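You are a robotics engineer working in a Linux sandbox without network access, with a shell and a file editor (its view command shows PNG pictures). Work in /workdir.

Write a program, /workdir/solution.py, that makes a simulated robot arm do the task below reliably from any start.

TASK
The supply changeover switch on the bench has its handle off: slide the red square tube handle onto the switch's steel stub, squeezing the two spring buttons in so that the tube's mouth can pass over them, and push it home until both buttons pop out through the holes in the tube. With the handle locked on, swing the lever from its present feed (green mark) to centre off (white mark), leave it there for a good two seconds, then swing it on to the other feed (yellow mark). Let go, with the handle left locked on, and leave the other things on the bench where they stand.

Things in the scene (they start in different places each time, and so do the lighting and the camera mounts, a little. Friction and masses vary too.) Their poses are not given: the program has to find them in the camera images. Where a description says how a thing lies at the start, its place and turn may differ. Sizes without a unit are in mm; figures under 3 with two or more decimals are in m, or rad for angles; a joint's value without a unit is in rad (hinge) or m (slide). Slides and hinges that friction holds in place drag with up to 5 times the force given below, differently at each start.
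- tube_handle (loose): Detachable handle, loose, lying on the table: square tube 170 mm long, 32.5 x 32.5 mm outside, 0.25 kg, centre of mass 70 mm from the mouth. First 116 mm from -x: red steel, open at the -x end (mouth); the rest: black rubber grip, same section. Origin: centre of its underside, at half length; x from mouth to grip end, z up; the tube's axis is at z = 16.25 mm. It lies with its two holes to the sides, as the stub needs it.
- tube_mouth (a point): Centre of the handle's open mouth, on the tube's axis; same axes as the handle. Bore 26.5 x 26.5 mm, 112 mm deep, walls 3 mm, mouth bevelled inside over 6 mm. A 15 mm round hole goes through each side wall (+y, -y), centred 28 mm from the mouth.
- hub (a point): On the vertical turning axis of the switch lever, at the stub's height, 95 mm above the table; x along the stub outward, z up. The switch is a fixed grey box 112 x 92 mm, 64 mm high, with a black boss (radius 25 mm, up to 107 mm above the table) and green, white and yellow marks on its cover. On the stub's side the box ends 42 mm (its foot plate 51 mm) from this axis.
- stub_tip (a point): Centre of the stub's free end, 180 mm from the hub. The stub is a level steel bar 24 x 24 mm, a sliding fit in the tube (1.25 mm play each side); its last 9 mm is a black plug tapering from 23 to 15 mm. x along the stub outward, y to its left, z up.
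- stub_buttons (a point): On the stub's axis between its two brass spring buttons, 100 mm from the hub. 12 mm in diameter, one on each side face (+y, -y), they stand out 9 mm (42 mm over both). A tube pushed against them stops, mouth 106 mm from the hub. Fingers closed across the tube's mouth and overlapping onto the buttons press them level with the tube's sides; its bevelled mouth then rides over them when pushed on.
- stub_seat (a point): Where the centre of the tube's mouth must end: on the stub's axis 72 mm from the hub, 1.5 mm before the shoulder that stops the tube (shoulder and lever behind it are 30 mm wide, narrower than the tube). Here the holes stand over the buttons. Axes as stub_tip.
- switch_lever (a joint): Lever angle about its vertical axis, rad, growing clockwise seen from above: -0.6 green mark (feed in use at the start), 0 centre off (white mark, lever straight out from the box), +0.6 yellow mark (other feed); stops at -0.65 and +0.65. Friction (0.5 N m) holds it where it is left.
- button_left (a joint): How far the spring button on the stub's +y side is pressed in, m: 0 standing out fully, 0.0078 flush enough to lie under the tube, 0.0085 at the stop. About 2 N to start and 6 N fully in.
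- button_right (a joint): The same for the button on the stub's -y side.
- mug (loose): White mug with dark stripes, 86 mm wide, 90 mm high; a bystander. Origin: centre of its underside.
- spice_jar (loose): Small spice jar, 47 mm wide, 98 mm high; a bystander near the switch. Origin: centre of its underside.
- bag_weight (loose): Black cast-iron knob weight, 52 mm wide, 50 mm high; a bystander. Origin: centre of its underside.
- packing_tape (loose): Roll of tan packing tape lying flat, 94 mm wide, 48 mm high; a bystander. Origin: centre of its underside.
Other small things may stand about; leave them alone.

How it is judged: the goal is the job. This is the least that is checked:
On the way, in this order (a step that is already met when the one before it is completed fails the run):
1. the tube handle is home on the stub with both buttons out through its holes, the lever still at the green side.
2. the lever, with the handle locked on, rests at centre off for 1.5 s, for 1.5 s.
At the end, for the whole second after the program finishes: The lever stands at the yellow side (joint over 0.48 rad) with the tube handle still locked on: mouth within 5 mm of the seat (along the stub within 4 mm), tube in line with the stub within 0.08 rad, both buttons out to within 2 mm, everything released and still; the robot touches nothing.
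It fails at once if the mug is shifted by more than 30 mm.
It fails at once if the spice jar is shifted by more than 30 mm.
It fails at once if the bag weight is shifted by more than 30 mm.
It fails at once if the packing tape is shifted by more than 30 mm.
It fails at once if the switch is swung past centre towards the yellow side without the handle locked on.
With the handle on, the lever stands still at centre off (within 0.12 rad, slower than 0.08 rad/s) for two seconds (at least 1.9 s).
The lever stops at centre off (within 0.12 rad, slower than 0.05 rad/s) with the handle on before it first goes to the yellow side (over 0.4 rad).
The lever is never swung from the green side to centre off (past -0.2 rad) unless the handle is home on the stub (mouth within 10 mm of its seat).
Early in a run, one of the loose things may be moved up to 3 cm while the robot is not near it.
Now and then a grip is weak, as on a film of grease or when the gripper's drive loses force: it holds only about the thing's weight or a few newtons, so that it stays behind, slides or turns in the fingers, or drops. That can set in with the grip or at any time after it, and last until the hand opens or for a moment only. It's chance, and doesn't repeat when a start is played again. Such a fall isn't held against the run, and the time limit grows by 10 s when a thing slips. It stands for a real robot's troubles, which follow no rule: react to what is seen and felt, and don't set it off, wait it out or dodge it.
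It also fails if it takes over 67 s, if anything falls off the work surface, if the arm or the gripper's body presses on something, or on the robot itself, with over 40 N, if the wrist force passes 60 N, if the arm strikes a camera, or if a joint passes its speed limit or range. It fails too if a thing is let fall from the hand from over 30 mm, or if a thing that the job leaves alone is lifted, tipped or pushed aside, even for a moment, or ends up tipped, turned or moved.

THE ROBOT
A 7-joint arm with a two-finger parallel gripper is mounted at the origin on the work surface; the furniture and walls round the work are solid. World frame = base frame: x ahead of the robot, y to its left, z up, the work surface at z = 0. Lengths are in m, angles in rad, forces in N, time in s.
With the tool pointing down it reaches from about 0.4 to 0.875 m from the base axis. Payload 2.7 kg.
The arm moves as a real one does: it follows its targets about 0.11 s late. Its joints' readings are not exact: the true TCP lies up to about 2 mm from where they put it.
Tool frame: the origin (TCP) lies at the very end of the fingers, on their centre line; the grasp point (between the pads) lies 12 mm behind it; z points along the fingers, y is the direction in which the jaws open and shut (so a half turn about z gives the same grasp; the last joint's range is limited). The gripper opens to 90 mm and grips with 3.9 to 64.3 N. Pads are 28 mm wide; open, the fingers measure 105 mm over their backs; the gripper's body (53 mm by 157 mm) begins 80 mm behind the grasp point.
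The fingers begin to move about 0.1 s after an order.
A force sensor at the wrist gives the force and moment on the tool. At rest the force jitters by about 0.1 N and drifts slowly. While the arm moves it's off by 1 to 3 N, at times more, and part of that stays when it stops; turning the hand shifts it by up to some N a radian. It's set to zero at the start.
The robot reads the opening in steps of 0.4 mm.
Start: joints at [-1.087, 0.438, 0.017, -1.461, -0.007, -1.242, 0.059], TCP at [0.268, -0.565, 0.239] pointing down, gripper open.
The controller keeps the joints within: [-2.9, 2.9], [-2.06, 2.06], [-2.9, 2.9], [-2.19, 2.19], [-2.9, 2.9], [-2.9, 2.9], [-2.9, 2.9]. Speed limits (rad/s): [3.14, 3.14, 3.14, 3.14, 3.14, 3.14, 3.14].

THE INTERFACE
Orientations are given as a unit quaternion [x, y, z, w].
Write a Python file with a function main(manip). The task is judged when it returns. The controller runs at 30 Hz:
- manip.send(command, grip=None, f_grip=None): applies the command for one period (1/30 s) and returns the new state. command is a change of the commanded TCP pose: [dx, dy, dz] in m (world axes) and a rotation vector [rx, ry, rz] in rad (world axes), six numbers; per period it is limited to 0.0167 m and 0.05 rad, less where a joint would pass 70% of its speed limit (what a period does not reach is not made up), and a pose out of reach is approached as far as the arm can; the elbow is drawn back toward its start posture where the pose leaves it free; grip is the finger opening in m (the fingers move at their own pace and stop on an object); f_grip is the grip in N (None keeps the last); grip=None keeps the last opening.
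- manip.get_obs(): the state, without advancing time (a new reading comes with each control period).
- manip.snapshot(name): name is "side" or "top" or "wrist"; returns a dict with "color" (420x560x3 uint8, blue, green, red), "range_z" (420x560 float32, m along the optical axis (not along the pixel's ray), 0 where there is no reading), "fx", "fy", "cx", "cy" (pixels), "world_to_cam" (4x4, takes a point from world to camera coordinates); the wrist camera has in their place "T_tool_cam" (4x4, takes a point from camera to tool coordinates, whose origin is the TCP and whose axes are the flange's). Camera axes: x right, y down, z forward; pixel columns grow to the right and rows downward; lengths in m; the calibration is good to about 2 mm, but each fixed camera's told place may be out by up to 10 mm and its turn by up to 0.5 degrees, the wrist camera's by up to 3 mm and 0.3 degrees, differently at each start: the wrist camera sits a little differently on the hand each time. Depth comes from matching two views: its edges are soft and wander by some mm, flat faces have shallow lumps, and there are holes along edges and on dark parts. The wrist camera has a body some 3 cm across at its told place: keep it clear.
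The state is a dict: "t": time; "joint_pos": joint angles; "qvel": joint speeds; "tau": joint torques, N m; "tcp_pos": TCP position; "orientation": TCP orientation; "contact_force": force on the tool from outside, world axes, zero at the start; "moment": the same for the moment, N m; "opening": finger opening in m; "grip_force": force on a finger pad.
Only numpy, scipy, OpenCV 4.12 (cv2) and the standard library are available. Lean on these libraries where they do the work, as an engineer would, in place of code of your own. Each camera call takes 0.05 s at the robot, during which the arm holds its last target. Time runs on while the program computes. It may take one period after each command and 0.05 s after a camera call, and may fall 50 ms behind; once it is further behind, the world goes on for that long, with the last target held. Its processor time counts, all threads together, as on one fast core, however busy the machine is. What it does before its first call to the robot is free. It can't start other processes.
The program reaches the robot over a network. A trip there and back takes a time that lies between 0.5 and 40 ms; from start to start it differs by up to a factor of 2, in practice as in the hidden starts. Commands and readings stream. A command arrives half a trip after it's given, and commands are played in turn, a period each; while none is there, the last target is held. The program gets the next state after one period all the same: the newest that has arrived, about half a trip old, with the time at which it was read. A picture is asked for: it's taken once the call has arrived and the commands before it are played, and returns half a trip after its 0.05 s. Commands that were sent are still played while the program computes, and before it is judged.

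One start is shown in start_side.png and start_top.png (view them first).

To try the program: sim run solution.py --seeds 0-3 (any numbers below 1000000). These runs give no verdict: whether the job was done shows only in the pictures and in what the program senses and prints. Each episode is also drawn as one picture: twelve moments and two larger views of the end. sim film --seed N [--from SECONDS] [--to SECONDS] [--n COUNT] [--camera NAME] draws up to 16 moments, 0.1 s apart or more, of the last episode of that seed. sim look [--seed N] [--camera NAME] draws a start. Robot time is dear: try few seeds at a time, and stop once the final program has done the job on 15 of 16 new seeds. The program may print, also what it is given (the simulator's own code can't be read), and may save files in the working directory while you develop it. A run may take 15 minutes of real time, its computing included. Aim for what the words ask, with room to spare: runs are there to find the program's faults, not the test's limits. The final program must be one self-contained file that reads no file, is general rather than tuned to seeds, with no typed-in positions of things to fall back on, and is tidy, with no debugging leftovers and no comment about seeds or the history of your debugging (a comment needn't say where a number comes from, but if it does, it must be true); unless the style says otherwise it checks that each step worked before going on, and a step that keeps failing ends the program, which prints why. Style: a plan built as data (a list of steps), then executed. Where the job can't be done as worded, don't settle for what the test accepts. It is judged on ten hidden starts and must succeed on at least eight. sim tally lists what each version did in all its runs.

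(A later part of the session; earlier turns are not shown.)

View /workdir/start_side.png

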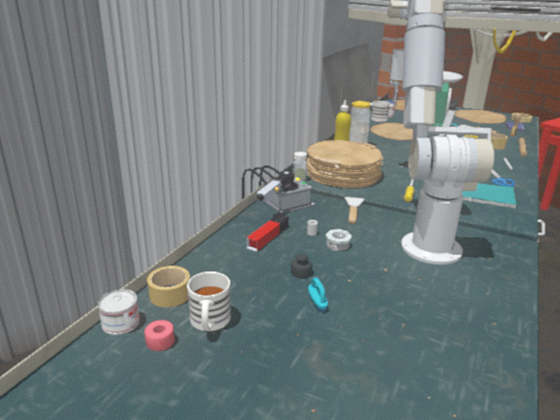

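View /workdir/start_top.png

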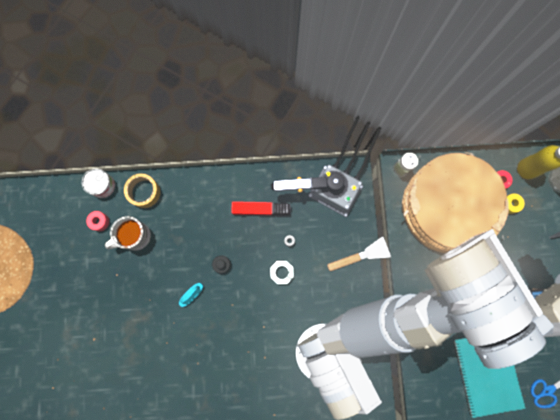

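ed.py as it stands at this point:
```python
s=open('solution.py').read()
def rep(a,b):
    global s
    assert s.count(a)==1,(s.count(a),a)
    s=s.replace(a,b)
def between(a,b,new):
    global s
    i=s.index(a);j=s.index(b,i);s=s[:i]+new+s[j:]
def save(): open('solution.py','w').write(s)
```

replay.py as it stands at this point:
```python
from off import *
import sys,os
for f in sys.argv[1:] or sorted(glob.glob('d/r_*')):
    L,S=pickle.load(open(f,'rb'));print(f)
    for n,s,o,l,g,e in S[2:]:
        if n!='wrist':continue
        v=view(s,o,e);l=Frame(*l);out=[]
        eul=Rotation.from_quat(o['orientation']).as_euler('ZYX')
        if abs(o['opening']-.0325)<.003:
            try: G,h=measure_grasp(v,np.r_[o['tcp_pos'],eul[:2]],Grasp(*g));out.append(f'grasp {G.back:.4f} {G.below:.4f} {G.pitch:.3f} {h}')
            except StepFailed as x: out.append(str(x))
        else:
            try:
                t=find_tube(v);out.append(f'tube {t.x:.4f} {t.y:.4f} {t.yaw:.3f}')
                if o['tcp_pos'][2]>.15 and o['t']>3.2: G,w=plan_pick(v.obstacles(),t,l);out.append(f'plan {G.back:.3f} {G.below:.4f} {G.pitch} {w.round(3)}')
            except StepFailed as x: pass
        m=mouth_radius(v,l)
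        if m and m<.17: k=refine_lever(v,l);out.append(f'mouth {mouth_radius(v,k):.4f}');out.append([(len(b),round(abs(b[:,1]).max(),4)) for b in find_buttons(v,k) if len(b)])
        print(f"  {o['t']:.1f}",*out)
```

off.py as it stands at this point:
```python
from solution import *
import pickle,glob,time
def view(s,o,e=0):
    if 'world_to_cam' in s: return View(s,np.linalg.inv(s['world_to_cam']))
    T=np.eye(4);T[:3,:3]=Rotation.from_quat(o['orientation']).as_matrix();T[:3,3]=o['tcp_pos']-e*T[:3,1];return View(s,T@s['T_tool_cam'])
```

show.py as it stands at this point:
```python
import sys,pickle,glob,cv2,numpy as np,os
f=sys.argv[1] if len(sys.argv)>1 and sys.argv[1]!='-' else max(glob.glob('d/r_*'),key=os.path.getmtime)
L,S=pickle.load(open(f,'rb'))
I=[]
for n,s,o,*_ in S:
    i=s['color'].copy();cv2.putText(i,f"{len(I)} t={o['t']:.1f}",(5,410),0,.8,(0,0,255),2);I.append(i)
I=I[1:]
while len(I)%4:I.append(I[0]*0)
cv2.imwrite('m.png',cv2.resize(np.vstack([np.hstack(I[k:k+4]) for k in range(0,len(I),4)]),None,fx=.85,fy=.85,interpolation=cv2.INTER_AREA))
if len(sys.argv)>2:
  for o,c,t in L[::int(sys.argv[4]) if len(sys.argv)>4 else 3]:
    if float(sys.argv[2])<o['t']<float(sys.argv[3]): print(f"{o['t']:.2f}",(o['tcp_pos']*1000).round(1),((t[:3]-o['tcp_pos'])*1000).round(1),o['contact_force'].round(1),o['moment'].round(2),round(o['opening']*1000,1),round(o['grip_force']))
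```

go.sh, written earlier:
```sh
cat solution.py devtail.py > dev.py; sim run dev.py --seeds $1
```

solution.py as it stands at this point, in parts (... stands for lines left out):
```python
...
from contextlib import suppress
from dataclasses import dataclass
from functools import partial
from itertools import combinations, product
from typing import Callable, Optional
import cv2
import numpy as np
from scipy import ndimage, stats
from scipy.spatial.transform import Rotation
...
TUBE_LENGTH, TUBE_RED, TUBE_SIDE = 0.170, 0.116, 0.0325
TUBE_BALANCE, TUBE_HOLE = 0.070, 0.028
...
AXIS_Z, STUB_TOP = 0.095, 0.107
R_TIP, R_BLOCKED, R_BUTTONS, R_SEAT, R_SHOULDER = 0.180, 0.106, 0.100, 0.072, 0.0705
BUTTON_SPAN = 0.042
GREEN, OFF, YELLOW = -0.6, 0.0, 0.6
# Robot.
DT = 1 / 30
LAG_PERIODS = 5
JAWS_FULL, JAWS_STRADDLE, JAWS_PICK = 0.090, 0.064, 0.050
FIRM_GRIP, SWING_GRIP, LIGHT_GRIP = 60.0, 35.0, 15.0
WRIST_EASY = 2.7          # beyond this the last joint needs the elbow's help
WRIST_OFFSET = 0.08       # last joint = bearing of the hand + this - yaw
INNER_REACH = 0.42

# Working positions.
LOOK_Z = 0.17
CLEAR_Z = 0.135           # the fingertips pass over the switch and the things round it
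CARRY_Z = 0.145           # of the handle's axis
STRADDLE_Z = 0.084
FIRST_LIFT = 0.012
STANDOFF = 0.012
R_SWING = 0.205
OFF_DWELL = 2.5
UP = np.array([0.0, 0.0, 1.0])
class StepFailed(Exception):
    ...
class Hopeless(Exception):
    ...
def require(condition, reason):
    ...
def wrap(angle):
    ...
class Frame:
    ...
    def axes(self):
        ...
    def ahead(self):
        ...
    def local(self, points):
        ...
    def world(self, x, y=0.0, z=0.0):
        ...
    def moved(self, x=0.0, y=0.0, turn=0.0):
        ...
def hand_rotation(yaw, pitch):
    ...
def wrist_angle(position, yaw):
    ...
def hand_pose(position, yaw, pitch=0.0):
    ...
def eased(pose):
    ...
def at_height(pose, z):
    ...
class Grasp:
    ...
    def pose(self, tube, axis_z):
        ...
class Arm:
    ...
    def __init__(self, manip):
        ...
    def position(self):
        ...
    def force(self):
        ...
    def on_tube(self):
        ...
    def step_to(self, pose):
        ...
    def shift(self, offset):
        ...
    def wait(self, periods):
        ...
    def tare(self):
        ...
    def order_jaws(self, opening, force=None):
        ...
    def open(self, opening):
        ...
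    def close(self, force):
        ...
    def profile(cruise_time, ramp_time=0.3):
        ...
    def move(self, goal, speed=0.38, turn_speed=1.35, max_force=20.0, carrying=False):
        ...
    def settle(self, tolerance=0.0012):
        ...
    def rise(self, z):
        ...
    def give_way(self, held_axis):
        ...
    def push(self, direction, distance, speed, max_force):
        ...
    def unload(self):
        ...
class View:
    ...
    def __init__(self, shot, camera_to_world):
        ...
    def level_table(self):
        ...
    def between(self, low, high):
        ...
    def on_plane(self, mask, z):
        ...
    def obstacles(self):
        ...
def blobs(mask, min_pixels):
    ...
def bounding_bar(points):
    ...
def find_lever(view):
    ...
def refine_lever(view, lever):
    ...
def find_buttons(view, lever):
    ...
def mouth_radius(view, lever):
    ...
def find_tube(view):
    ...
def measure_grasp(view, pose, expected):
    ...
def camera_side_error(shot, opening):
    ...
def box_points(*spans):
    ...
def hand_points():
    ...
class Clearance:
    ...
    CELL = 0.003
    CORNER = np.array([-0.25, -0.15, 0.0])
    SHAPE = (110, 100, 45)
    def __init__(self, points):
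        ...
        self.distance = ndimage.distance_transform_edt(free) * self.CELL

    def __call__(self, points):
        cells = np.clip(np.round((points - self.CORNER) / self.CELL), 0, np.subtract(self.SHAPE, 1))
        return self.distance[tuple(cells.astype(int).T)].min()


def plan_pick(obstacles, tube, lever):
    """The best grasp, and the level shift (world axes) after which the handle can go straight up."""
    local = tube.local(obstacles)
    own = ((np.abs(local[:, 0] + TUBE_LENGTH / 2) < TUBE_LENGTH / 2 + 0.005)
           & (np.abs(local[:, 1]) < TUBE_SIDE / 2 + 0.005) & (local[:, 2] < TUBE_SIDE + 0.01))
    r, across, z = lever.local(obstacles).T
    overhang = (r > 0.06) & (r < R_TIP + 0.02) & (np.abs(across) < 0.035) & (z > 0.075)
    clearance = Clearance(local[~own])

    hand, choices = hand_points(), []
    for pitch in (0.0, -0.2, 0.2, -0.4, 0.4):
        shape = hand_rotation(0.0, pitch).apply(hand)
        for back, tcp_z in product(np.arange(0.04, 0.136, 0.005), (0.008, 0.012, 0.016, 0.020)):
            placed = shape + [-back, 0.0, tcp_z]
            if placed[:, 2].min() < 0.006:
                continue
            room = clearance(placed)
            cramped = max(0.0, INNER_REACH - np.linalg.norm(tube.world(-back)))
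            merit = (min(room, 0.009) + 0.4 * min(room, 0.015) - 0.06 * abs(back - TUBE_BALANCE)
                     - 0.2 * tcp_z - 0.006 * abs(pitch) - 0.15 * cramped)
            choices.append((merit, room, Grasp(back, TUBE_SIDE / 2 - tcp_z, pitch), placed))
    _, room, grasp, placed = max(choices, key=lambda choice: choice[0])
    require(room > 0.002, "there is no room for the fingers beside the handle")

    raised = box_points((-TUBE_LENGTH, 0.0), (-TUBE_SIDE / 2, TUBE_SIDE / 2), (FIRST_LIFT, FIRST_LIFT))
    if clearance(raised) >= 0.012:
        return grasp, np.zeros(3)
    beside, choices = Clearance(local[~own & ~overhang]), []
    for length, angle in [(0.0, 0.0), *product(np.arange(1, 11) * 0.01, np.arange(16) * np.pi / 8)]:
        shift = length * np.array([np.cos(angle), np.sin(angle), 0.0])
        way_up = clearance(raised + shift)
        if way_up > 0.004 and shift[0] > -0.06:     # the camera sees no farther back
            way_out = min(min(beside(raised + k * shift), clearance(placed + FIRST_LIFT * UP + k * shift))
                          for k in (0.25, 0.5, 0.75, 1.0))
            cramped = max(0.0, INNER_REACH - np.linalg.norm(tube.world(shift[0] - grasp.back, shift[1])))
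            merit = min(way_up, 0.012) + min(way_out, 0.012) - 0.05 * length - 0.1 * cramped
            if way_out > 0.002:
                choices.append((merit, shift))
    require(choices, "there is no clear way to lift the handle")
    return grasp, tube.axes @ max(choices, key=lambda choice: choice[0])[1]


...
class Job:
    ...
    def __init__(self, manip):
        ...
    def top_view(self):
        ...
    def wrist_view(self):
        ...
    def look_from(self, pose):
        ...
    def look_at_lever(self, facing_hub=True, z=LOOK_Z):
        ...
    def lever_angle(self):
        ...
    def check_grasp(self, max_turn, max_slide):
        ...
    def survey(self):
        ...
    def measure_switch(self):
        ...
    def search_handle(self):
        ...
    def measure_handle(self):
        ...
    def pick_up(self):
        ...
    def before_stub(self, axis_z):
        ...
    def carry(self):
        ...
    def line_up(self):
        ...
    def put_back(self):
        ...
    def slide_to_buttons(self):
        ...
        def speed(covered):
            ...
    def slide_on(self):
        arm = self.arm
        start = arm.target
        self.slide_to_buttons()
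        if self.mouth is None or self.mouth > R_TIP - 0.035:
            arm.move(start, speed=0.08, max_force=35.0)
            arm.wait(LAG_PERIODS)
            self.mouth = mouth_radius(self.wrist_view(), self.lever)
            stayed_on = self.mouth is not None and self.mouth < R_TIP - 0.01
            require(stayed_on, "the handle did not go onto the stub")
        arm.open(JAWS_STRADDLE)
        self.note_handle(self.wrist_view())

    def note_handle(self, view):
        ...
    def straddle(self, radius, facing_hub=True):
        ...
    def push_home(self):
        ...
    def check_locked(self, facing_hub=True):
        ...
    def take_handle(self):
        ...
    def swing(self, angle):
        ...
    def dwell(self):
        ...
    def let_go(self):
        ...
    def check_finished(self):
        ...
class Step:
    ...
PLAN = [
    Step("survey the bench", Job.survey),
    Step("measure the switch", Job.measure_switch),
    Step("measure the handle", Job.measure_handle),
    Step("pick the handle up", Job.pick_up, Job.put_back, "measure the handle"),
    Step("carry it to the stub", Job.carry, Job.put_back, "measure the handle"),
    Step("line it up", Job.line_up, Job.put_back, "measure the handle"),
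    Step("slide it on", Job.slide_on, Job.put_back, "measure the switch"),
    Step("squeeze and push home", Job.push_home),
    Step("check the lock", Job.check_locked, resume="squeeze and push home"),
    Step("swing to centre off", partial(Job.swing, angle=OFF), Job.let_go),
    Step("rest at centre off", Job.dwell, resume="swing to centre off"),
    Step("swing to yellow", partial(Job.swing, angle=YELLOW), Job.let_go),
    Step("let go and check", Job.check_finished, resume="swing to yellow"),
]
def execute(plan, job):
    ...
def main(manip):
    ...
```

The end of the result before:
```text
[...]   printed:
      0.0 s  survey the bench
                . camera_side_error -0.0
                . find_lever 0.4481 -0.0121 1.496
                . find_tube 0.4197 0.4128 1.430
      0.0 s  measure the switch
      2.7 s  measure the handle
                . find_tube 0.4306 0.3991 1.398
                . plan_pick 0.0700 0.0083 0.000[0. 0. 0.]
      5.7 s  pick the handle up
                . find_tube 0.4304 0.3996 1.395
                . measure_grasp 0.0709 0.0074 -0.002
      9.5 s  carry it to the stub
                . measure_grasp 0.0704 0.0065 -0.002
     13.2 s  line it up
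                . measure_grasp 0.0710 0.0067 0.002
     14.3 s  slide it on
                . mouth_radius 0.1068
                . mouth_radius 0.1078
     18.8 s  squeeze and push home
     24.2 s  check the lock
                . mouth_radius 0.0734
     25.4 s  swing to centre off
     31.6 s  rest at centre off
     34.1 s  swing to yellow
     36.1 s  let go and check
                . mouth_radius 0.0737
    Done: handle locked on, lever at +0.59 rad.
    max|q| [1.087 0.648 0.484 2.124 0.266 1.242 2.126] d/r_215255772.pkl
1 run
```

```bash
cd /workdir; python3 - <<'E'
from ed import *
rep('''            cramped = max(0.0, INNER_REACH - np.linalg.norm(tube.world(-back)))
            merit = (min(room, 0.009) + 0.4 * min(room, 0.015) - 0.06 * abs(back - TUBE_BALANCE)
                     - 0.2 * tcp_z - 0.006 * abs(pitch) - 0.15 * cramped)
            choices.append((merit, room, Grasp(back, TUBE_SIDE / 2 - tcp_z, pitch), placed))
''','''            grasp = Grasp(back, TUBE_SIDE / 2 - tcp_z, pitch)
            merit = (min(room, 0.009) + 0.4 * min(room, 0.015) - 0.06 * abs(back - TUBE_BALANCE)
                     - 0.2 * tcp_z - 0.006 * abs(pitch) - 0.1 * cramped(grasp, tube))
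            choices.append((merit, room, grasp, placed))
''')
rep('''            cramped = max(0.0, INNER_REACH - np.linalg.norm(tube.world(shift[0] - grasp.back, shift[1])))
            merit = min(way_up, 0.012) + min(way_out, 0.012) - 0.05 * length - 0.1 * cramped
''','''            merit = (min(way_up, 0.012) + min(way_out, 0.012) - 0.05 * length
                     - 0.1 * cramped(grasp, tube.moved(*shift[:2])))
''')
rep('''def plan_pick(''','''def cramped(grasp, tube):
    """How far this grasp would draw the wrist inside the arm's comfortable reach."""
    wrist = tube.world(HAND_LENGTH * np.sin(grasp.pitch) - grasp.back)
    return max(0.0, INNER_REACH - np.linalg.norm(wrist))


def plan_pick(''')
rep("INNER_REACH = 0.42\n","HAND_LENGTH = 0.33        # from the wrist to the TCP\nINNER_REACH = 0.42        # of the wrist, from the base axis\n")
save()
E
python3 replay.py | grep -e plan -e d/ | paste - - | head -40; python3 -c "
from off import *
for f in ['d/r_215139222.pkl','d/r_215175784.pkl']:
    L,S=pickle.load(open(f,'rb'))
    q=np.array([l[0]['joint_pos'] for l in L]);print(abs(q[:,3]).max())
    for o,c,t in L[130:330:8]: print(round(o['t'],1),o['joint_pos'].round(3)[[0,2,3]],((t[:3]-o['tcp_pos'])*1e3).round(1),(o['tcp_pos']*1e3).round(),o['contact_force'].round(1))
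"; python3 show.py d/r_215139222.pkl
```

View /workdir/m.png

```text
d/r_214288843.pkl	  3.9 tube 0.4752 0.1406 5.390 plan 0.070 0.0083 0.0 [0.019 0.006 0.   ]
d/r_214377744.pkl	  3.9 tube 0.4547 0.1192 5.095 plan 0.110 0.0083 0.0 [-0.035  0.036  0.   ]
  16.3 tube 0.4096 0.1024 5.106 plan 0.110 0.0083 0.0 [0. 0. 0.]	  27.6 tube 0.4114 0.1015 5.103 plan 0.110 0.0083 0.0 [0. 0. 0.]
d/r_214412627.pkl	  5.6 tube 0.4365 0.2770 1.171 plan 0.050 0.0043 0.4 [0. 0. 0.]
d/r_214448241.pkl	  7.0 tube 0.3684 0.2867 3.354 plan 0.070 0.0083 0.0 [-0.02  -0.004  0.   ]
d/r_214493188.pkl	  6.6 tube 0.2946 0.3558 2.650 plan 0.070 0.0083 0.0 [0. 0. 0.]
d/r_214659606.pkl	  3.9 tube 0.4544 0.1199 5.095 plan 0.110 0.0083 0.0 [-0.035  0.036  0.   ]
d/r_214660808.pkl	  4.0 tube 0.4971 0.1659 5.783 plan 0.070 0.0083 0.0 [0. 0. 0.]
d/r_214661463.pkl	  4.1 tube 0.4509 0.3021 5.149 plan 0.070 0.0083 0.0 [0. 0. 0.]
d/r_214663068.pkl	  3.7 tube 0.4459 0.1944 5.354 plan 0.070 0.0083 0.0 [0. 0. 0.]
d/r_214688934.pkl	  4.6 tube 0.4244 0.2695 6.211 plan 0.045 0.0043 0.0 [0. 0. 0.]
d/r_214689896.pkl	  5.5 tube 0.4975 0.3977 1.192 plan 0.070 0.0083 0.0 [0. 0. 0.]
d/r_214692205.pkl	  5.9 tube 0.4289 0.2845 1.797 plan 0.070 0.0083 0.0 [ 0.02  -0.003  0.   ]
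d/r_214759209.pkl	  3.8 tube 0.3762 0.2451 3.988 plan 0.070 0.0083 0.0 [0. 0. 0.]
d/r_214794499.pkl	  3.8 tube 0.3651 0.2460 4.051 plan 0.070 0.0083 0.0 [0. 0. 0.]
d/r_214843002.pkl	  5.8 tube 0.4215 0.2812 1.547 plan 0.050 0.0083 0.0 [-0.007  0.019  0.   ]
  12.8 tube 0.4156 0.3006 1.543 plan 0.070 0.0083 0.0 [0. 0. 0.]	  23.8 tube 0.3520 0.2008 4.390 plan 0.070 0.0083 0.0 [0. 0. 0.]
  25.0 tube 0.3491 0.2025 4.395 plan 0.070 0.0083 0.0 [0. 0. 0.]	d/r_215139222.pkl
  4.8 tube 0.4919 0.1520 0.024 plan 0.130 0.0083 0.0 [-0.002  0.1    0.   ]	d/r_215175784.pkl
  4.9 tube 0.4696 0.1790 6.264 plan 0.105 0.0083 0.0 [-0.042  0.043  0.   ]	d/r_215217517.pkl
  4.2 tube 0.4704 0.3603 5.244 plan 0.045 0.0043 0.0 [0. 0. 0.]	d/r_215255772.pkl
  5.7 tube 0.4306 0.3991 1.398 plan 0.070 0.0083 0.0 [0. 0. 0.]	
2.189851824368248
4.5 [ 0.424  0.108 -2.136] [-4.6 -0.7 -0.6] [355. 167. 171.] [0.3 0.3 0.1]
5.0 [ 0.449  0.082 -2.14 ] [-0.8  0.3 -0.9] [351. 166. 171.] [ 0.2  0.8 -0.1]
5.2 [ 0.478  0.051 -2.152] [ 3.7 -3.5 -5.5] [354. 165. 167.] [ 1.   0.9 -0. ]
5.5 [ 0.771 -0.251 -2.186] [ 5.7 -5.6 -9.5] [371. 158. 151.] [0.2 0.1 0.3]
5.8 [ 1.076 -0.573 -2.189] [ 0.4 -0.  -3.7] [381. 149. 139.] [ 0.  -0.1 -0.4]
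6.0 [ 1.087 -0.584 -2.189] [ 0.1 -0.5 -1.9] [382. 150. 137.] [0.1 0.2 0.2]
6.3 [ 1.129 -0.642 -2.189] [ -0.1  -0.8 -13.6] [382. 150. 126.] [-0.1  0.9  1.3]
6.6 [ 1.207 -0.794 -2.189] [  0.3   0.1 -15.4] [382. 149.  77.] [ 0.2 -1.4 -0.7]
6.8 [ 1.208 -0.825 -2.189] [ 0.5 -0.4 -0.7] [381. 150.  51.] [-0.1  0.7 -0.3]
7.2 [ 1.205 -0.827 -2.189] [-0.2 -0.9 -4.4] [382. 150.  50.] [-0.1  0.6  0.9]
7.4 [ 1.192 -0.836 -2.189] [-0.6 -0.9 -8. ] [383. 150.  34.] [-0.5  0.5 -0.4]
7.7 [ 1.177 -0.842 -2.188] [-0.7 -0.3 -3.6] [383. 150.  16.] [-0.1  0.3  0.1]
8.0 [ 1.175 -0.843 -2.189] [-0.2  0.2 -1.3] [382. 149.  13.] [0.2 0.4 0.1]
8.2 [ 1.175 -0.843 -2.19 ] [-0.   0.3 -1.1] [382. 149.  13.] [-2.   2.5  9. ]
8.5 [ 1.186 -0.862 -2.19 ] [0.7 4.1 4.5] [381. 145.  17.] [-2.   1.5 -2.4]
8.8 [ 1.21  -0.885 -2.184] [1.2 4.1 1.1] [381. 146.  23.] [-0.3  0.1 -2.8]
9.0 [ 1.25  -0.893 -2.167] [-0.6  7.2 -2.5] [382. 165.  27.] [ 0.2  0.3 -2.9]
9.3 [ 1.315 -0.906 -2.137] [-0.3  7.3 -1.4] [381. 192.  25.] [ 0.   0.5 -2.4]
9.6 [ 1.37  -0.918 -2.104] [-0.3  7.9 -0.9] [380. 218.  25.] [ 1.   1.  -2.7]
9.8 [ 1.417 -0.927 -2.07 ] [-0.3  4.6 -0.8] [380. 244.  25.] [ 0.   2.2 -2.6]
10.1 [ 1.427 -0.93  -2.062] [-0.2  0.3 -0.9] [380. 249.  25.] [ 0.2  0.4 -2.8]
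10.4 [ 1.446 -0.956 -2.056] [ 1.1  2.8 15. ] [378. 247.  33.] [-0.3 -0.3 -3.8]
10.7 [ 1.545 -1.091 -2.014] [ 0.1  2.2 20.5] [379. 247.  90.] [ 0.6  0.8 -1.8]
10.9 [ 1.617 -1.182 -1.971] [-1.   1.3  3.5] [381. 248. 139.] [ 0.5 -0.4  0.1]
11.2 [ 1.62  -1.181 -1.962] [ 0.9  6.9 -3.2] [382. 248. 145.] [ 0.  -0.3 -2.3]
2.188772448986763
4.5 [ 0.375  0.275 -2.094] [-4.  -0.9 -0.3] [359. 220. 170.] [-0.7 -1.   0. ]
4.8 [ 0.407  0.241 -2.098] [-1.4  0.  -0.3] [356. 219. 170.] [0.1 0.6 0.1]
5.2 [ 0.439  0.207 -2.101] [ 1.  -2.4 -2.8] [356. 218. 170.] [0.5 0.5 0.2]
5.5 [ 0.504  0.134 -2.157] [ 4.6 -7.6 -6.7] [364. 205. 157.] [0.3 1.6 0.5]
5.8 [ 0.885 -0.284 -2.188] [ 1.9 -2.9 -6.5] [377. 184. 142.] [-0.7 -0.3  0. ]
6.0 [ 1.    -0.408 -2.189] [ 0.  -0.3 -3.2] [380. 181. 138.] [-0.6  0.9  0.4]
6.3 [ 1.    -0.409 -2.189] [ 0.3 -0.  -2.6] [379. 181. 136.] [0.1 0.1 0.7]
6.6 [ 1.115 -0.554 -2.189] [  0.2  -0.4 -16.5] [379. 181. 109.] [ 0.5  0.4 -2.1]
6.8 [ 1.193 -0.683 -2.189] [ 0.2  1.2 -8.8] [379. 180.  60.] [ 0.   0.4 -0.5]
7.1 [ 1.194 -0.695 -2.189] [-0.4  1.3 -0.6] [380. 179.  51.] [0.2 0.9 0.2]
7.4 [ 1.196 -0.695 -2.189] [-0.   0.4 -1.6] [380. 180.  51.] [0.2 0.4 0.1]
7.7 [ 1.196 -0.701 -2.188] [ 0.3 -2.5 -8.2] [379. 183.  39.] [ 0.8  2.3 -0.1]
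8.0 [ 1.184 -0.702 -2.188] [ 0.4 -2.6 -6.4] [379. 183.  20.] [ 0.6 -0.1 -0.8]
8.2 [ 1.175 -0.702 -2.188] [-0.6 -0.1 -2.1] [380. 181.  14.] [-0.1  0.7  0.4]
8.5 [ 1.172 -0.702 -2.188] [-1.2  1.  -2. ] [381. 180.  14.] [-1.2  1.5  4.4]
8.8 [ 1.174 -0.704 -2.188] [-0.8  0.8  4. ] [380. 180.  14.] [ 0.8  0.6 -1.8]
9.0 [ 1.202 -0.735 -2.186] [2.3 3.7 2.4] [377. 177.  22.] [-0.6  0.7 -1.3]
9.3 [ 1.243 -0.758 -2.183] [-5.3  5.5 -2.2] [374. 187.  26.] [-0.1  1.  -2.5]
9.6 [ 1.348 -0.81  -2.183] [-6.5  3.7 -3.5] [358. 207.  27.] [-0.3  1.  -2.2]
9.8 [ 1.439 -0.849 -2.183] [-3.5 -0.  -3.3] [342. 224.  27.] [-1.3  0.3 -1.2]
10.2 [ 1.452 -0.854 -2.183] [-1.1 -1.1 -1.6] [339. 225.  26.] [ 0.1  0.3 -2.2]
10.4 [ 1.494 -0.905 -2.179] [ 3.6  4.7 18.7] [334. 219.  37.] [ 0.9 -0.2 -3.5]
10.7 [ 1.648 -1.087 -2.128] [ 2.5  3.6 21.8] [335. 220.  97.] [ 0.6 -1.7 -2.9]
11.0 [ 1.748 -1.205 -2.083] [1.2 2.4 3.5] [337. 222. 140.] [-0.   0.  -1.8]
11.2 [ 1.744 -1.21  -2.058] [ 8.6  5.5 -1. ] [340. 228. 144.] [-1.4 -0.7 -2.6]
```

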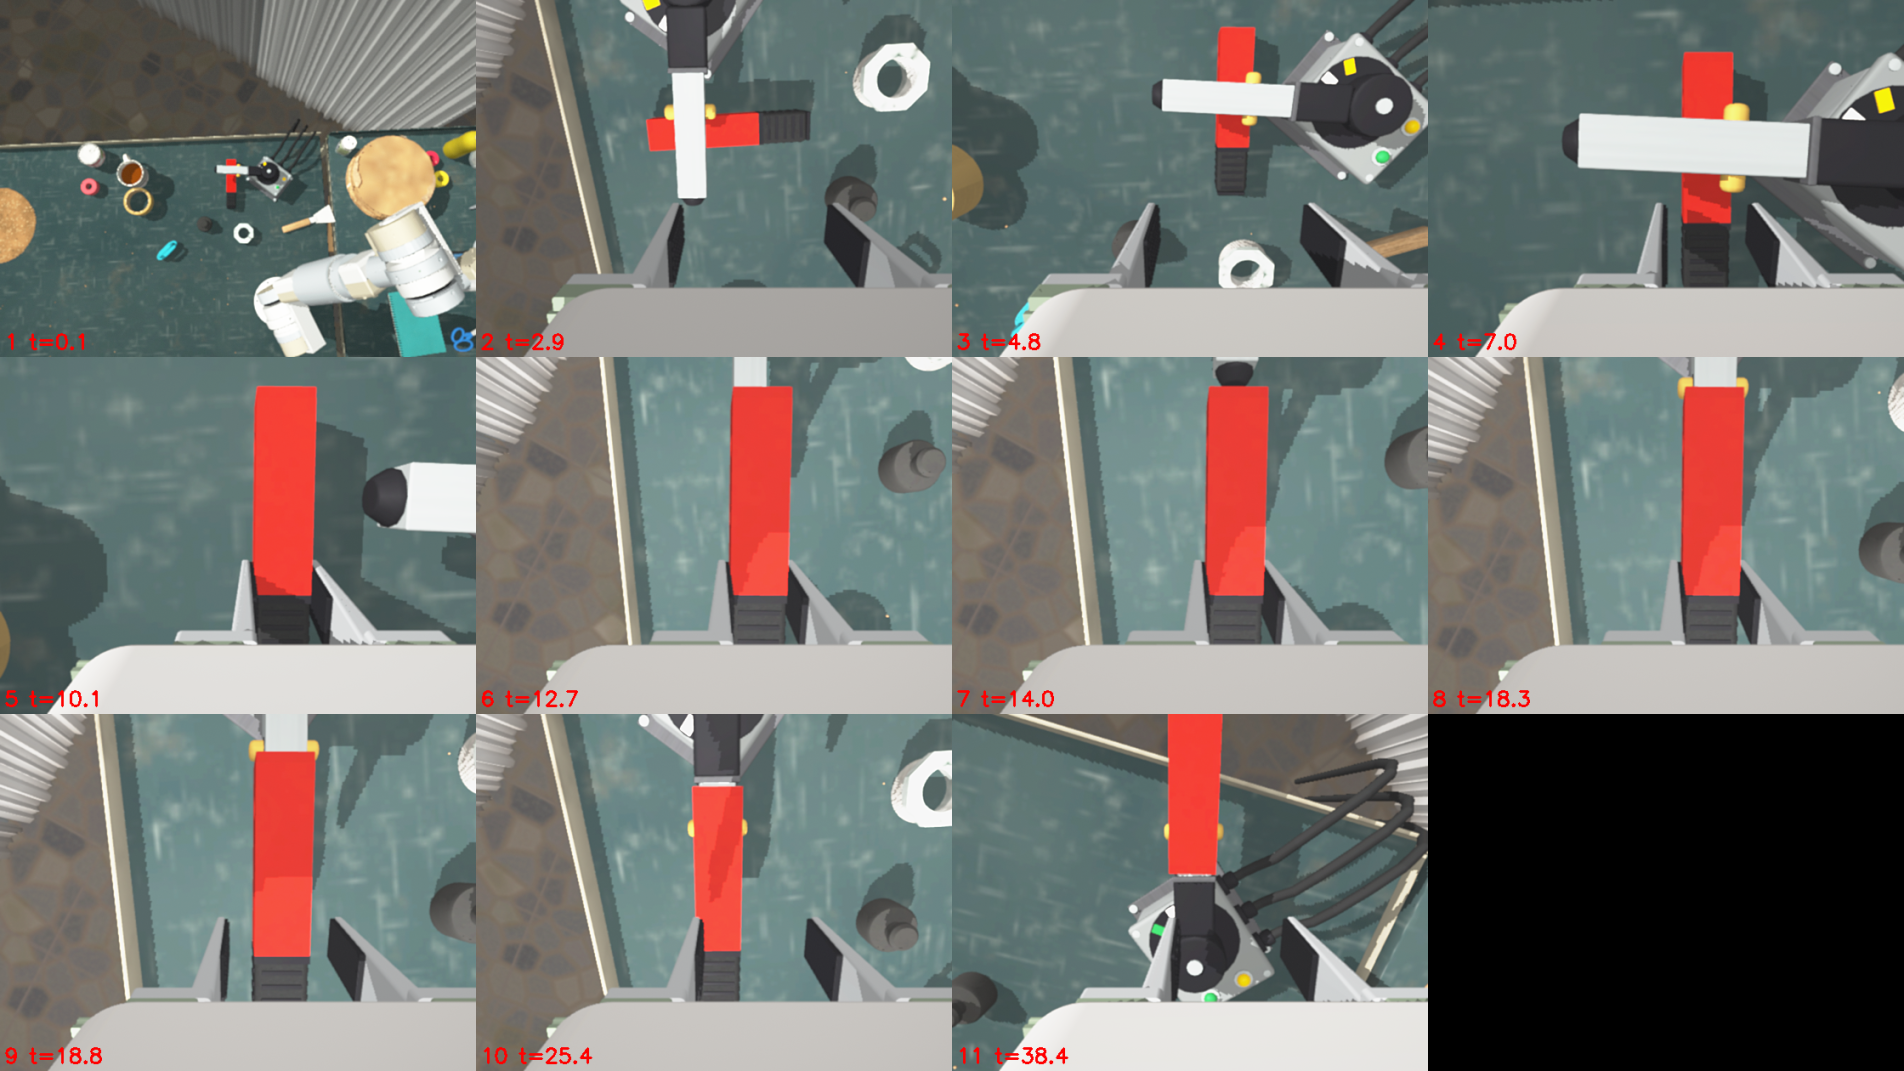

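```bash
cd /workdir; python3 - <<'E'
from ed import *
rep('''            require(stayed_on, "the handle did not go onto the stub")
        arm.open(JAWS_STRADDLE)
''','''            require(stayed_on, "the handle did not go onto the stub")
        arm.open(JAWS_STRADDLE)
        if self.lever.local(arm.position)[0] > R_BLOCKED + 0.105:    # too far out to see the buttons
            self.straddle(R_BLOCKED + TUBE_BALANCE)
''')
save()
E
sh go.sh 110 | grep -v drawn; sed -n '/^class Job/,$p' solution.py; python3 -m pyflakes solution.py; awk 'length>110' solution.py
```

```text
seed 110: ran (40.24 s, 0.12 s of it while the program computed)
  peaks (forces smoothed over 0.04 s; joint_speed as a share of its limit): {'wrist_N': 18.05, 'joint_speed': 0.44}
  printed:
      0.0 s  survey the bench
                . camera_side_error 0.0
                . find_lever 0.4058 0.0458 1.538
                . find_tube 0.4599 0.1693 0.031
      0.0 s  measure the switch
                . refine_lever 0.4272 0.0453 1.558
      2.8 s  measure the handle
                . find_tube 0.4919 0.1520 0.024
                . plan_pick 0.1300 0.0083 0.000[-0.002  0.1    0.   ]
      4.8 s  pick the handle up
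                . find_tube 0.4920 0.1515 0.026
                . measure_grasp 0.1307 0.0040 -0.035
      9.6 s  carry it to the stub
                . measure_grasp 0.1298 0.0033 -0.028
     12.1 s  line it up
                . measure_grasp 0.1309 0.0034 -0.028
     13.2 s  slide it on
                . mouth_radius 0.1166
                . refine_lever 0.4263 0.0461 1.544
                . mouth_radius 0.1075
     18.9 s  squeeze and push home
     24.3 s  check the lock
                . refine_lever 0.4264 0.0464 1.555
                . refine_lever 0.4265 0.0464 1.557
                . mouth_radius 0.0732
     25.6 s  swing to centre off
     31.8 s  rest at centre off
     34.3 s  swing to yellow
     36.3 s  let go and check
                . refine_lever 0.4252 0.0447 0.342
                . refine_lever 0.4253 0.0445 0.343
                . mouth_radius 0.0714
    Done: handle locked on, lever at +0.61 rad.
    max|q| [1.168 0.619 0.564 2.187 0.333 1.242 2.223] d/r_215326022.pkl
1 run
class Job:
    """The robot, what it has found out so far, and the steps of the job."""

    def __init__(self, manip):
        self.manip = manip
        self.arm = Arm(manip)
        self.home = self.arm.target
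        self.camera_error = 0.0
        self.lever = None         # Frame: origin at the hub, x outward along the stub
        self.off_yaw = None       # the lever's heading at centre off
        self.tube = None          # Frame of the handle's last known place on the table
        self.grasp = None
        self.way_out = None       # shift that frees the handle's way up, as from under the stub
        self.mouth = None         # radius of the handle's mouth once it is on the stub

    # Looking

    def top_view(self):
        shot = self.manip.snapshot("top")
        return View(shot, np.linalg.inv(shot["world_to_cam"]))

    def wrist_view(self):
        shot = self.manip.snapshot("wrist")
        obs = self.manip.get_obs()
        tool = np.eye(4)
        tool[:3, :3] = Rotation.from_quat(obs["orientation"]).as_matrix()
        tool[:3, 3] = obs["tcp_pos"] - self.camera_error * tool[:3, 1]
        return View(shot, tool @ shot["T_tool_cam"])

    def look_from(self, pose):
        self.arm.rise(CLEAR_Z)
        self.arm.move(pose)
        self.arm.settle(0.003)
        return self.wrist_view()

    def look_at_lever(self, facing_hub=True, z=LOOK_Z):
        """Put the wrist camera straight over the buttons and update the lever's frame."""
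        yaw = self.lever.yaw + (np.pi if facing_hub else 0.0)
        camera = Frame(*self.lever.world(R_BUTTONS)[:2], yaw)
        view = self.look_from(hand_pose(camera.world(-0.065, -0.025, z), yaw))
        self.lever = refine_lever(view, self.lever)
        return view

    def lever_angle(self):
        return wrap(self.off_yaw - self.lever.yaw)

    def check_grasp(self, max_turn, max_slide):
        """Measure the grasp anew; a slip within the limits is allowed for from here on."""
        pose = np.r_[self.arm.position, self.arm.target[3:]]
        require(self.arm.on_tube, "the handle is not in the hand")
        seen, holes_up = measure_grasp(self.wrist_view(), pose, self.grasp)
        slide = np.hypot(seen.back - self.grasp.back, seen.below - self.grasp.below)
        require(abs(seen.pitch - self.grasp.pitch) < max_turn and slide < max_slide
                and seen.below > -0.010, "the handle has slipped in the fingers")
        if holes_up:
            self.put_back()
            raise Hopeless("the handle has rolled over and lies with its holes up")
        self.grasp = seen

    # Finding things

    def survey(self):
        self.camera_error = camera_side_error(self.manip.snapshot("wrist"), self.arm.obs["opening"])
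        view = self.top_view()
        self.lever = find_lever(view)
        with suppress(StepFailed):      # a handle hidden from above is searched for later
            self.tube = find_tube(view)

    def measure_switch(self):
        view = self.look_at_lever()
        require(all(map(len, find_buttons(view, self.lever))), "the stub's buttons are not in view")
        if self.off_yaw is None:
            self.off_yaw = self.lever.yaw + GREEN

    def search_handle(self):
        """Find a lost handle: from above where the hand is, else with the arm out of the top view."""
        try:
            return find_tube(self.look_from(np.r_[self.arm.target[:2], 0.30, self.arm.target[3], 0.0]))
        except StepFailed:
            self.arm.move(self.home)
            self.arm.settle(0.003)
            return find_tube(self.top_view())

    def measure_handle(self):
        self.arm.rise(CLEAR_Z)
        self.arm.order_jaws(JAWS_FULL)
        rough, self.tube = self.tube or self.search_handle(), None
        view = self.look_from(eased(hand_pose(rough.world(-0.11, 0.0, LOOK_Z), rough.yaw)))
        self.arm.order_jaws(JAWS_PICK)
        self.tube = find_tube(view)
        self.grasp, self.way_out = plan_pick(view.obstacles(), self.tube, self.lever)

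    # Bringing the handle to the stub

    def pick_up(self):
        arm = self.arm
        pose = self.grasp.pose(self.tube, TUBE_SIDE / 2)
        above = at_height(pose, CLEAR_Z)
        if abs(above[3] - arm.target[3]) > np.pi:
            arm.move(eased(above))
        arm.move(above, turn_speed=0.5)
        arm.settle(0.003)
        arm.tare()
        arm.move(at_height(pose, 0.05), speed=0.2, max_force=10.0)
        arm.settle()
        planned, self.tube = self.tube, find_tube(self.wrist_view())
        along, across, _ = planned.local(self.tube.world(-self.grasp.back))
        require(abs(along + self.grasp.back) < 0.006 and abs(across) < 0.004
                and abs(wrap(self.tube.yaw - planned.yaw)) < 0.08, "the handle has been moved")
        arm.move(pose, speed=0.08, max_force=10.0)
        arm.wait(2)
        arm.close(FIRM_GRIP)
        require(arm.on_tube, "the jaws did not close on the handle")
        arm.move(pose + np.r_[FIRST_LIFT * UP, 0, 0], speed=0.06, max_force=35.0)
        if self.way_out.any():
            arm.move(arm.target + np.r_[self.way_out, 0, 0], speed=0.1, carrying=True)
            self.tube = Frame(*(self.tube.world(0.0) + self.way_out)[:2], self.tube.yaw)
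        arm.wait(LAG_PERIODS)
        require(arm.obs["grip_force"] > 0.7 * FIRM_GRIP, "the grip is weak")
        self.check_grasp(max_turn=0.045, max_slide=0.008)

    def before_stub(self, axis_z):
        """Hand pose that holds the mouth just off the stub's tip."""
        return self.grasp.pose(self.lever.moved(R_TIP + STANDOFF, turn=np.pi), axis_z)

    def carry(self):
        arm = self.arm
        goal = self.before_stub(CARRY_Z)
        arm.move(at_height(arm.target, goal[2]), speed=0.25, carrying=True)
        arm.move(goal, speed=0.25, carrying=True)
        arm.wait(LAG_PERIODS)
        self.check_grasp(max_turn=0.3, max_slide=0.015)

    def line_up(self):
        arm = self.arm
        for _ in range(3):
            arm.move(self.before_stub(AXIS_Z), speed=0.12, turn_speed=0.5, max_force=12.0, carrying=True)
            arm.settle()
            self.check_grasp(max_turn=0.2, max_slide=0.015)
            miss = self.before_stub(AXIS_Z) - arm.target
            if np.linalg.norm(miss[:3]) < 0.003 and abs(miss[4]) < 0.015:
                arm.move(arm.target + miss, speed=0.05, turn_speed=0.3)
                return
        raise StepFailed("the handle keeps shifting in the fingers")

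    def put_back(self):
        """Lay a handle that is still in the jaws back where it was picked up, and let go."""
        arm = self.arm
        pose = self.grasp.pose(self.tube, TUBE_SIDE / 2)
        if arm.on_tube and np.linalg.norm(arm.target[:2] - pose[:2]) > 0.015 and arm.target[2] > 0.05:
            arm.rise(CARRY_Z)
            arm.move(eased(at_height(pose, CARRY_Z)), speed=0.25)
            arm.move(at_height(pose, CARRY_Z), turn_speed=0.5)
            arm.wait(LAG_PERIODS)
        if arm.on_tube:
            arm.push(-UP, arm.position[2] - pose[2] - 0.026, lambda _: 0.06, 8.0)
            arm.order_jaws(0.0, LIGHT_GRIP)     # lets a tilted handle turn flat on the table
            arm.push(-UP, arm.position[2] - pose[2] - 0.004, lambda _: 0.016, 14.0)
        elif arm.target[2] > 0.06:
            self.tube = None                    # it has fallen
        arm.open(JAWS_PICK)

    # Locking it on

    def slide_to_buttons(self):
        """Push the held handle along the stub to the buttons; note where its mouth ends up."""
        arm = self.arm
        distance = self.lever.local(arm.position)[0] - self.grasp.back - R_BLOCKED

        def speed(covered):
            radius = R_BLOCKED + distance - covered
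            return 0.06 if R_BLOCKED + 0.018 < radius < R_TIP - 0.012 else 0.02

        arm.tare()
        arm.push(-self.lever.ahead, distance + 0.004, speed, 12.0)
        arm.unload()
        arm.wait(2)
        self.mouth = mouth_radius(self.wrist_view(), self.lever)

    def slide_on(self):
        arm = self.arm
        start = arm.target
        self.slide_to_buttons()
        if self.mouth is None or self.mouth > R_TIP - 0.035:
            arm.move(start, speed=0.08, max_force=35.0)
            arm.wait(LAG_PERIODS)
            self.mouth = mouth_radius(self.wrist_view(), self.lever)
            stayed_on = self.mouth is not None and self.mouth < R_TIP - 0.01
            require(stayed_on, "the handle did not go onto the stub")
        arm.open(JAWS_STRADDLE)
        if self.lever.local(arm.position)[0] > R_BLOCKED + 0.105:    # too far out to see the buttons
            self.straddle(R_BLOCKED + TUBE_BALANCE)
        self.note_handle(self.wrist_view())

    def note_handle(self, view):
        """Update the lever's frame and the mouth's radius from a view of the handle on the stub."""
        self.lever = refine_lever(view, self.lever)
        self.mouth = mouth_radius(view, self.lever)
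        if self.mouth is None:
            raise Hopeless("the handle has come off the stub")

    def straddle(self, radius, facing_hub=True):
        """Bring the open jaws round the lever at this radius."""
        arm = self.arm
        yaw = self.lever.yaw + (np.pi if facing_hub else 0.0)
        pose = hand_pose(self.lever.world(radius, 0.0, STRADDLE_Z), yaw)
        arm.open(JAWS_STRADDLE)
        if arm.target[2] > STUB_TOP:
            arm.move(at_height(pose, arm.target[2]))
        arm.move(pose, speed=0.15, max_force=15.0)
        arm.settle()
        arm.tare()

    def push_home(self):
        """Squeeze mouth and buttons together, push to the shoulder, ease back to the seat, let go."""
        arm = self.arm
        if self.mouth > R_BLOCKED + 0.005:
            self.grasp = Grasp(TUBE_BALANCE, AXIS_Z - STRADDLE_Z, 0.0)
            self.straddle(self.mouth + self.grasp.back)
            arm.close(LIGHT_GRIP)
            self.slide_to_buttons()
            arm.open(JAWS_STRADDLE)
            self.note_handle(self.wrist_view())
            require(self.mouth < R_BLOCKED + 0.005, "the handle stops short of the buttons")
        self.straddle(self.mouth)
        arm.close(FIRM_GRIP)
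        inward = -self.lever.ahead
        over_buttons = max(0.0, self.mouth - R_SHOULDER - 0.012)
        if arm.push(inward, over_buttons, lambda _: 0.03, 36.0):
            arm.push(inward, 0.015, lambda _: 0.025, 20.0)
        arm.push(-inward, 0.0004, lambda _: 0.012, 8.0)
        arm.unload()
        arm.open(JAWS_STRADDLE)

    def check_locked(self, facing_hub=True):
        view = self.look_at_lever(facing_hub, z=CLEAR_Z)
        self.note_handle(view)
        require(abs(self.mouth - R_SEAT) < 0.0035, f"the mouth is {self.mouth * 1000:.0f} mm from the hub")
        left, right = find_buttons(view, self.lever)
        require(len(left) and len(right) and left[:, 1].max() - right[:, 1].min() > BUTTON_SPAN - 0.003,
                "a button has not popped out")

    # Working the switch

    def take_handle(self):
        if not self.arm.on_tube:
            self.straddle(R_SWING, facing_hub=False)
            self.arm.close(SWING_GRIP)
        require(self.arm.on_tube, "the jaws did not close on the handle's grip")

    def swing(self, angle):
        """Carry the grip round the hub, yielding along the lever and vertically."""
        arm = self.arm
        self.take_handle()
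        for _ in range(3):
            turn = self.lever_angle() - angle
            done = 0.0
            for progress in Arm.profile(abs(turn) / 0.5, 0.5):
                offset = self.lever.local(arm.target[:3])
                increment = turn * (progress - done)
                self.lever, done = self.lever.moved(turn=increment), progress
                position = self.lever.world(*offset) + arm.give_way(self.lever.axes[:, 1])
                arm.step_to(np.r_[position, arm.target[3] + increment, 0.0])
                require(np.linalg.norm(arm.force) < 35.0, "the lever resists too much")
            arm.wait(LAG_PERIODS + 2)
            x, y, _ = self.lever.local(arm.position)
            self.lever = self.lever.moved(turn=np.arctan2(y, x))
            require(arm.on_tube, "the jaws were forced open")
            if abs(self.lever_angle() - angle) < 0.03:
                return
        raise StepFailed("the lever does not reach its mark")

    def dwell(self):
        """Hold on until the hand, and so the lever, has stood still for the whole dwell."""
        arm = self.arm
        trail, still_since = [arm.position] * 3, arm.obs["t"]
        sideways = self.lever.axes[:, 1]
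        deadline = still_since + 2 * OFF_DWELL
        while arm.obs["t"] - still_since < OFF_DWELL:
            arm.shift(arm.give_way(sideways))
            trail.append(arm.position)
            if abs((trail[-1] - trail[-4]) @ sideways) / (3 * DT) > 0.03 * R_SWING:
                still_since = arm.obs["t"]
            require(arm.obs["t"] < deadline, "the lever does not come to rest")

    def let_go(self):
        self.arm.unload()
        self.arm.open(JAWS_STRADDLE)
        self.check_locked(facing_hub=False)

    def check_finished(self):
        self.let_go()
        require(abs(self.lever_angle() - YELLOW) < 0.06, "the lever is not at the yellow mark")


# ---------------------------------------------------------------- the plan

@dataclass(frozen=True)
class Step:
    name: str
    action: Callable
    recover: Optional[Callable] = None    # run after a failure
    resume: Optional[str] = None          # step to go on from after a failure; default: this one
    tries: int = 3


PLAN = [
    Step("survey the bench", Job.survey),
    Step("measure the switch", Job.measure_switch),
    Step("measure the handle", Job.measure_handle),
    Step("pick the handle up", Job.pick_up, Job.put_back, "measure the handle"),
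    Step("carry it to the stub", Job.carry, Job.put_back, "measure the handle"),
    Step("line it up", Job.line_up, Job.put_back, "measure the handle"),
    Step("slide it on", Job.slide_on, Job.put_back, "measure the switch"),
    Step("squeeze and push home", Job.push_home),
    Step("check the lock", Job.check_locked, resume="squeeze and push home"),
    Step("swing to centre off", partial(Job.swing, angle=OFF), Job.let_go),
    Step("rest at centre off", Job.dwell, resume="swing to centre off"),
    Step("swing to yellow", partial(Job.swing, angle=YELLOW), Job.let_go),
    Step("let go and check", Job.check_finished, resume="swing to yellow"),
]


def execute(plan, job):
    names = [step.name for step in plan]
    failures = dict.fromkeys(names, 0)
    index = 0
    while index < len(plan):
        step = plan[index]
        print(f"{job.arm.obs['t']:5.1f} s  {step.name}")
        try:
            step.action(job)
            index += 1
        except StepFailed as failure:
            print(f"         failed: {failure}")
            failures[step.name] += 1
            if step.recover:
                try:
                    step.recover(job)
                except StepFailed as trouble:
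                    print(f"         while recovering: {trouble}")
            if failures[step.name] >= step.tries:
                raise Hopeless(f"'{step.name}' keeps failing: {failure}") from failure
            index = names.index(step.resume or step.name)


def main(manip):
    job = Job(manip)
    try:
        execute(PLAN, job)
    except Hopeless as reason:
        print(f"Stopped: {reason}")
    else:
        print(f"Done: handle locked on, lever at {job.lever_angle():+.2f} rad.")
```

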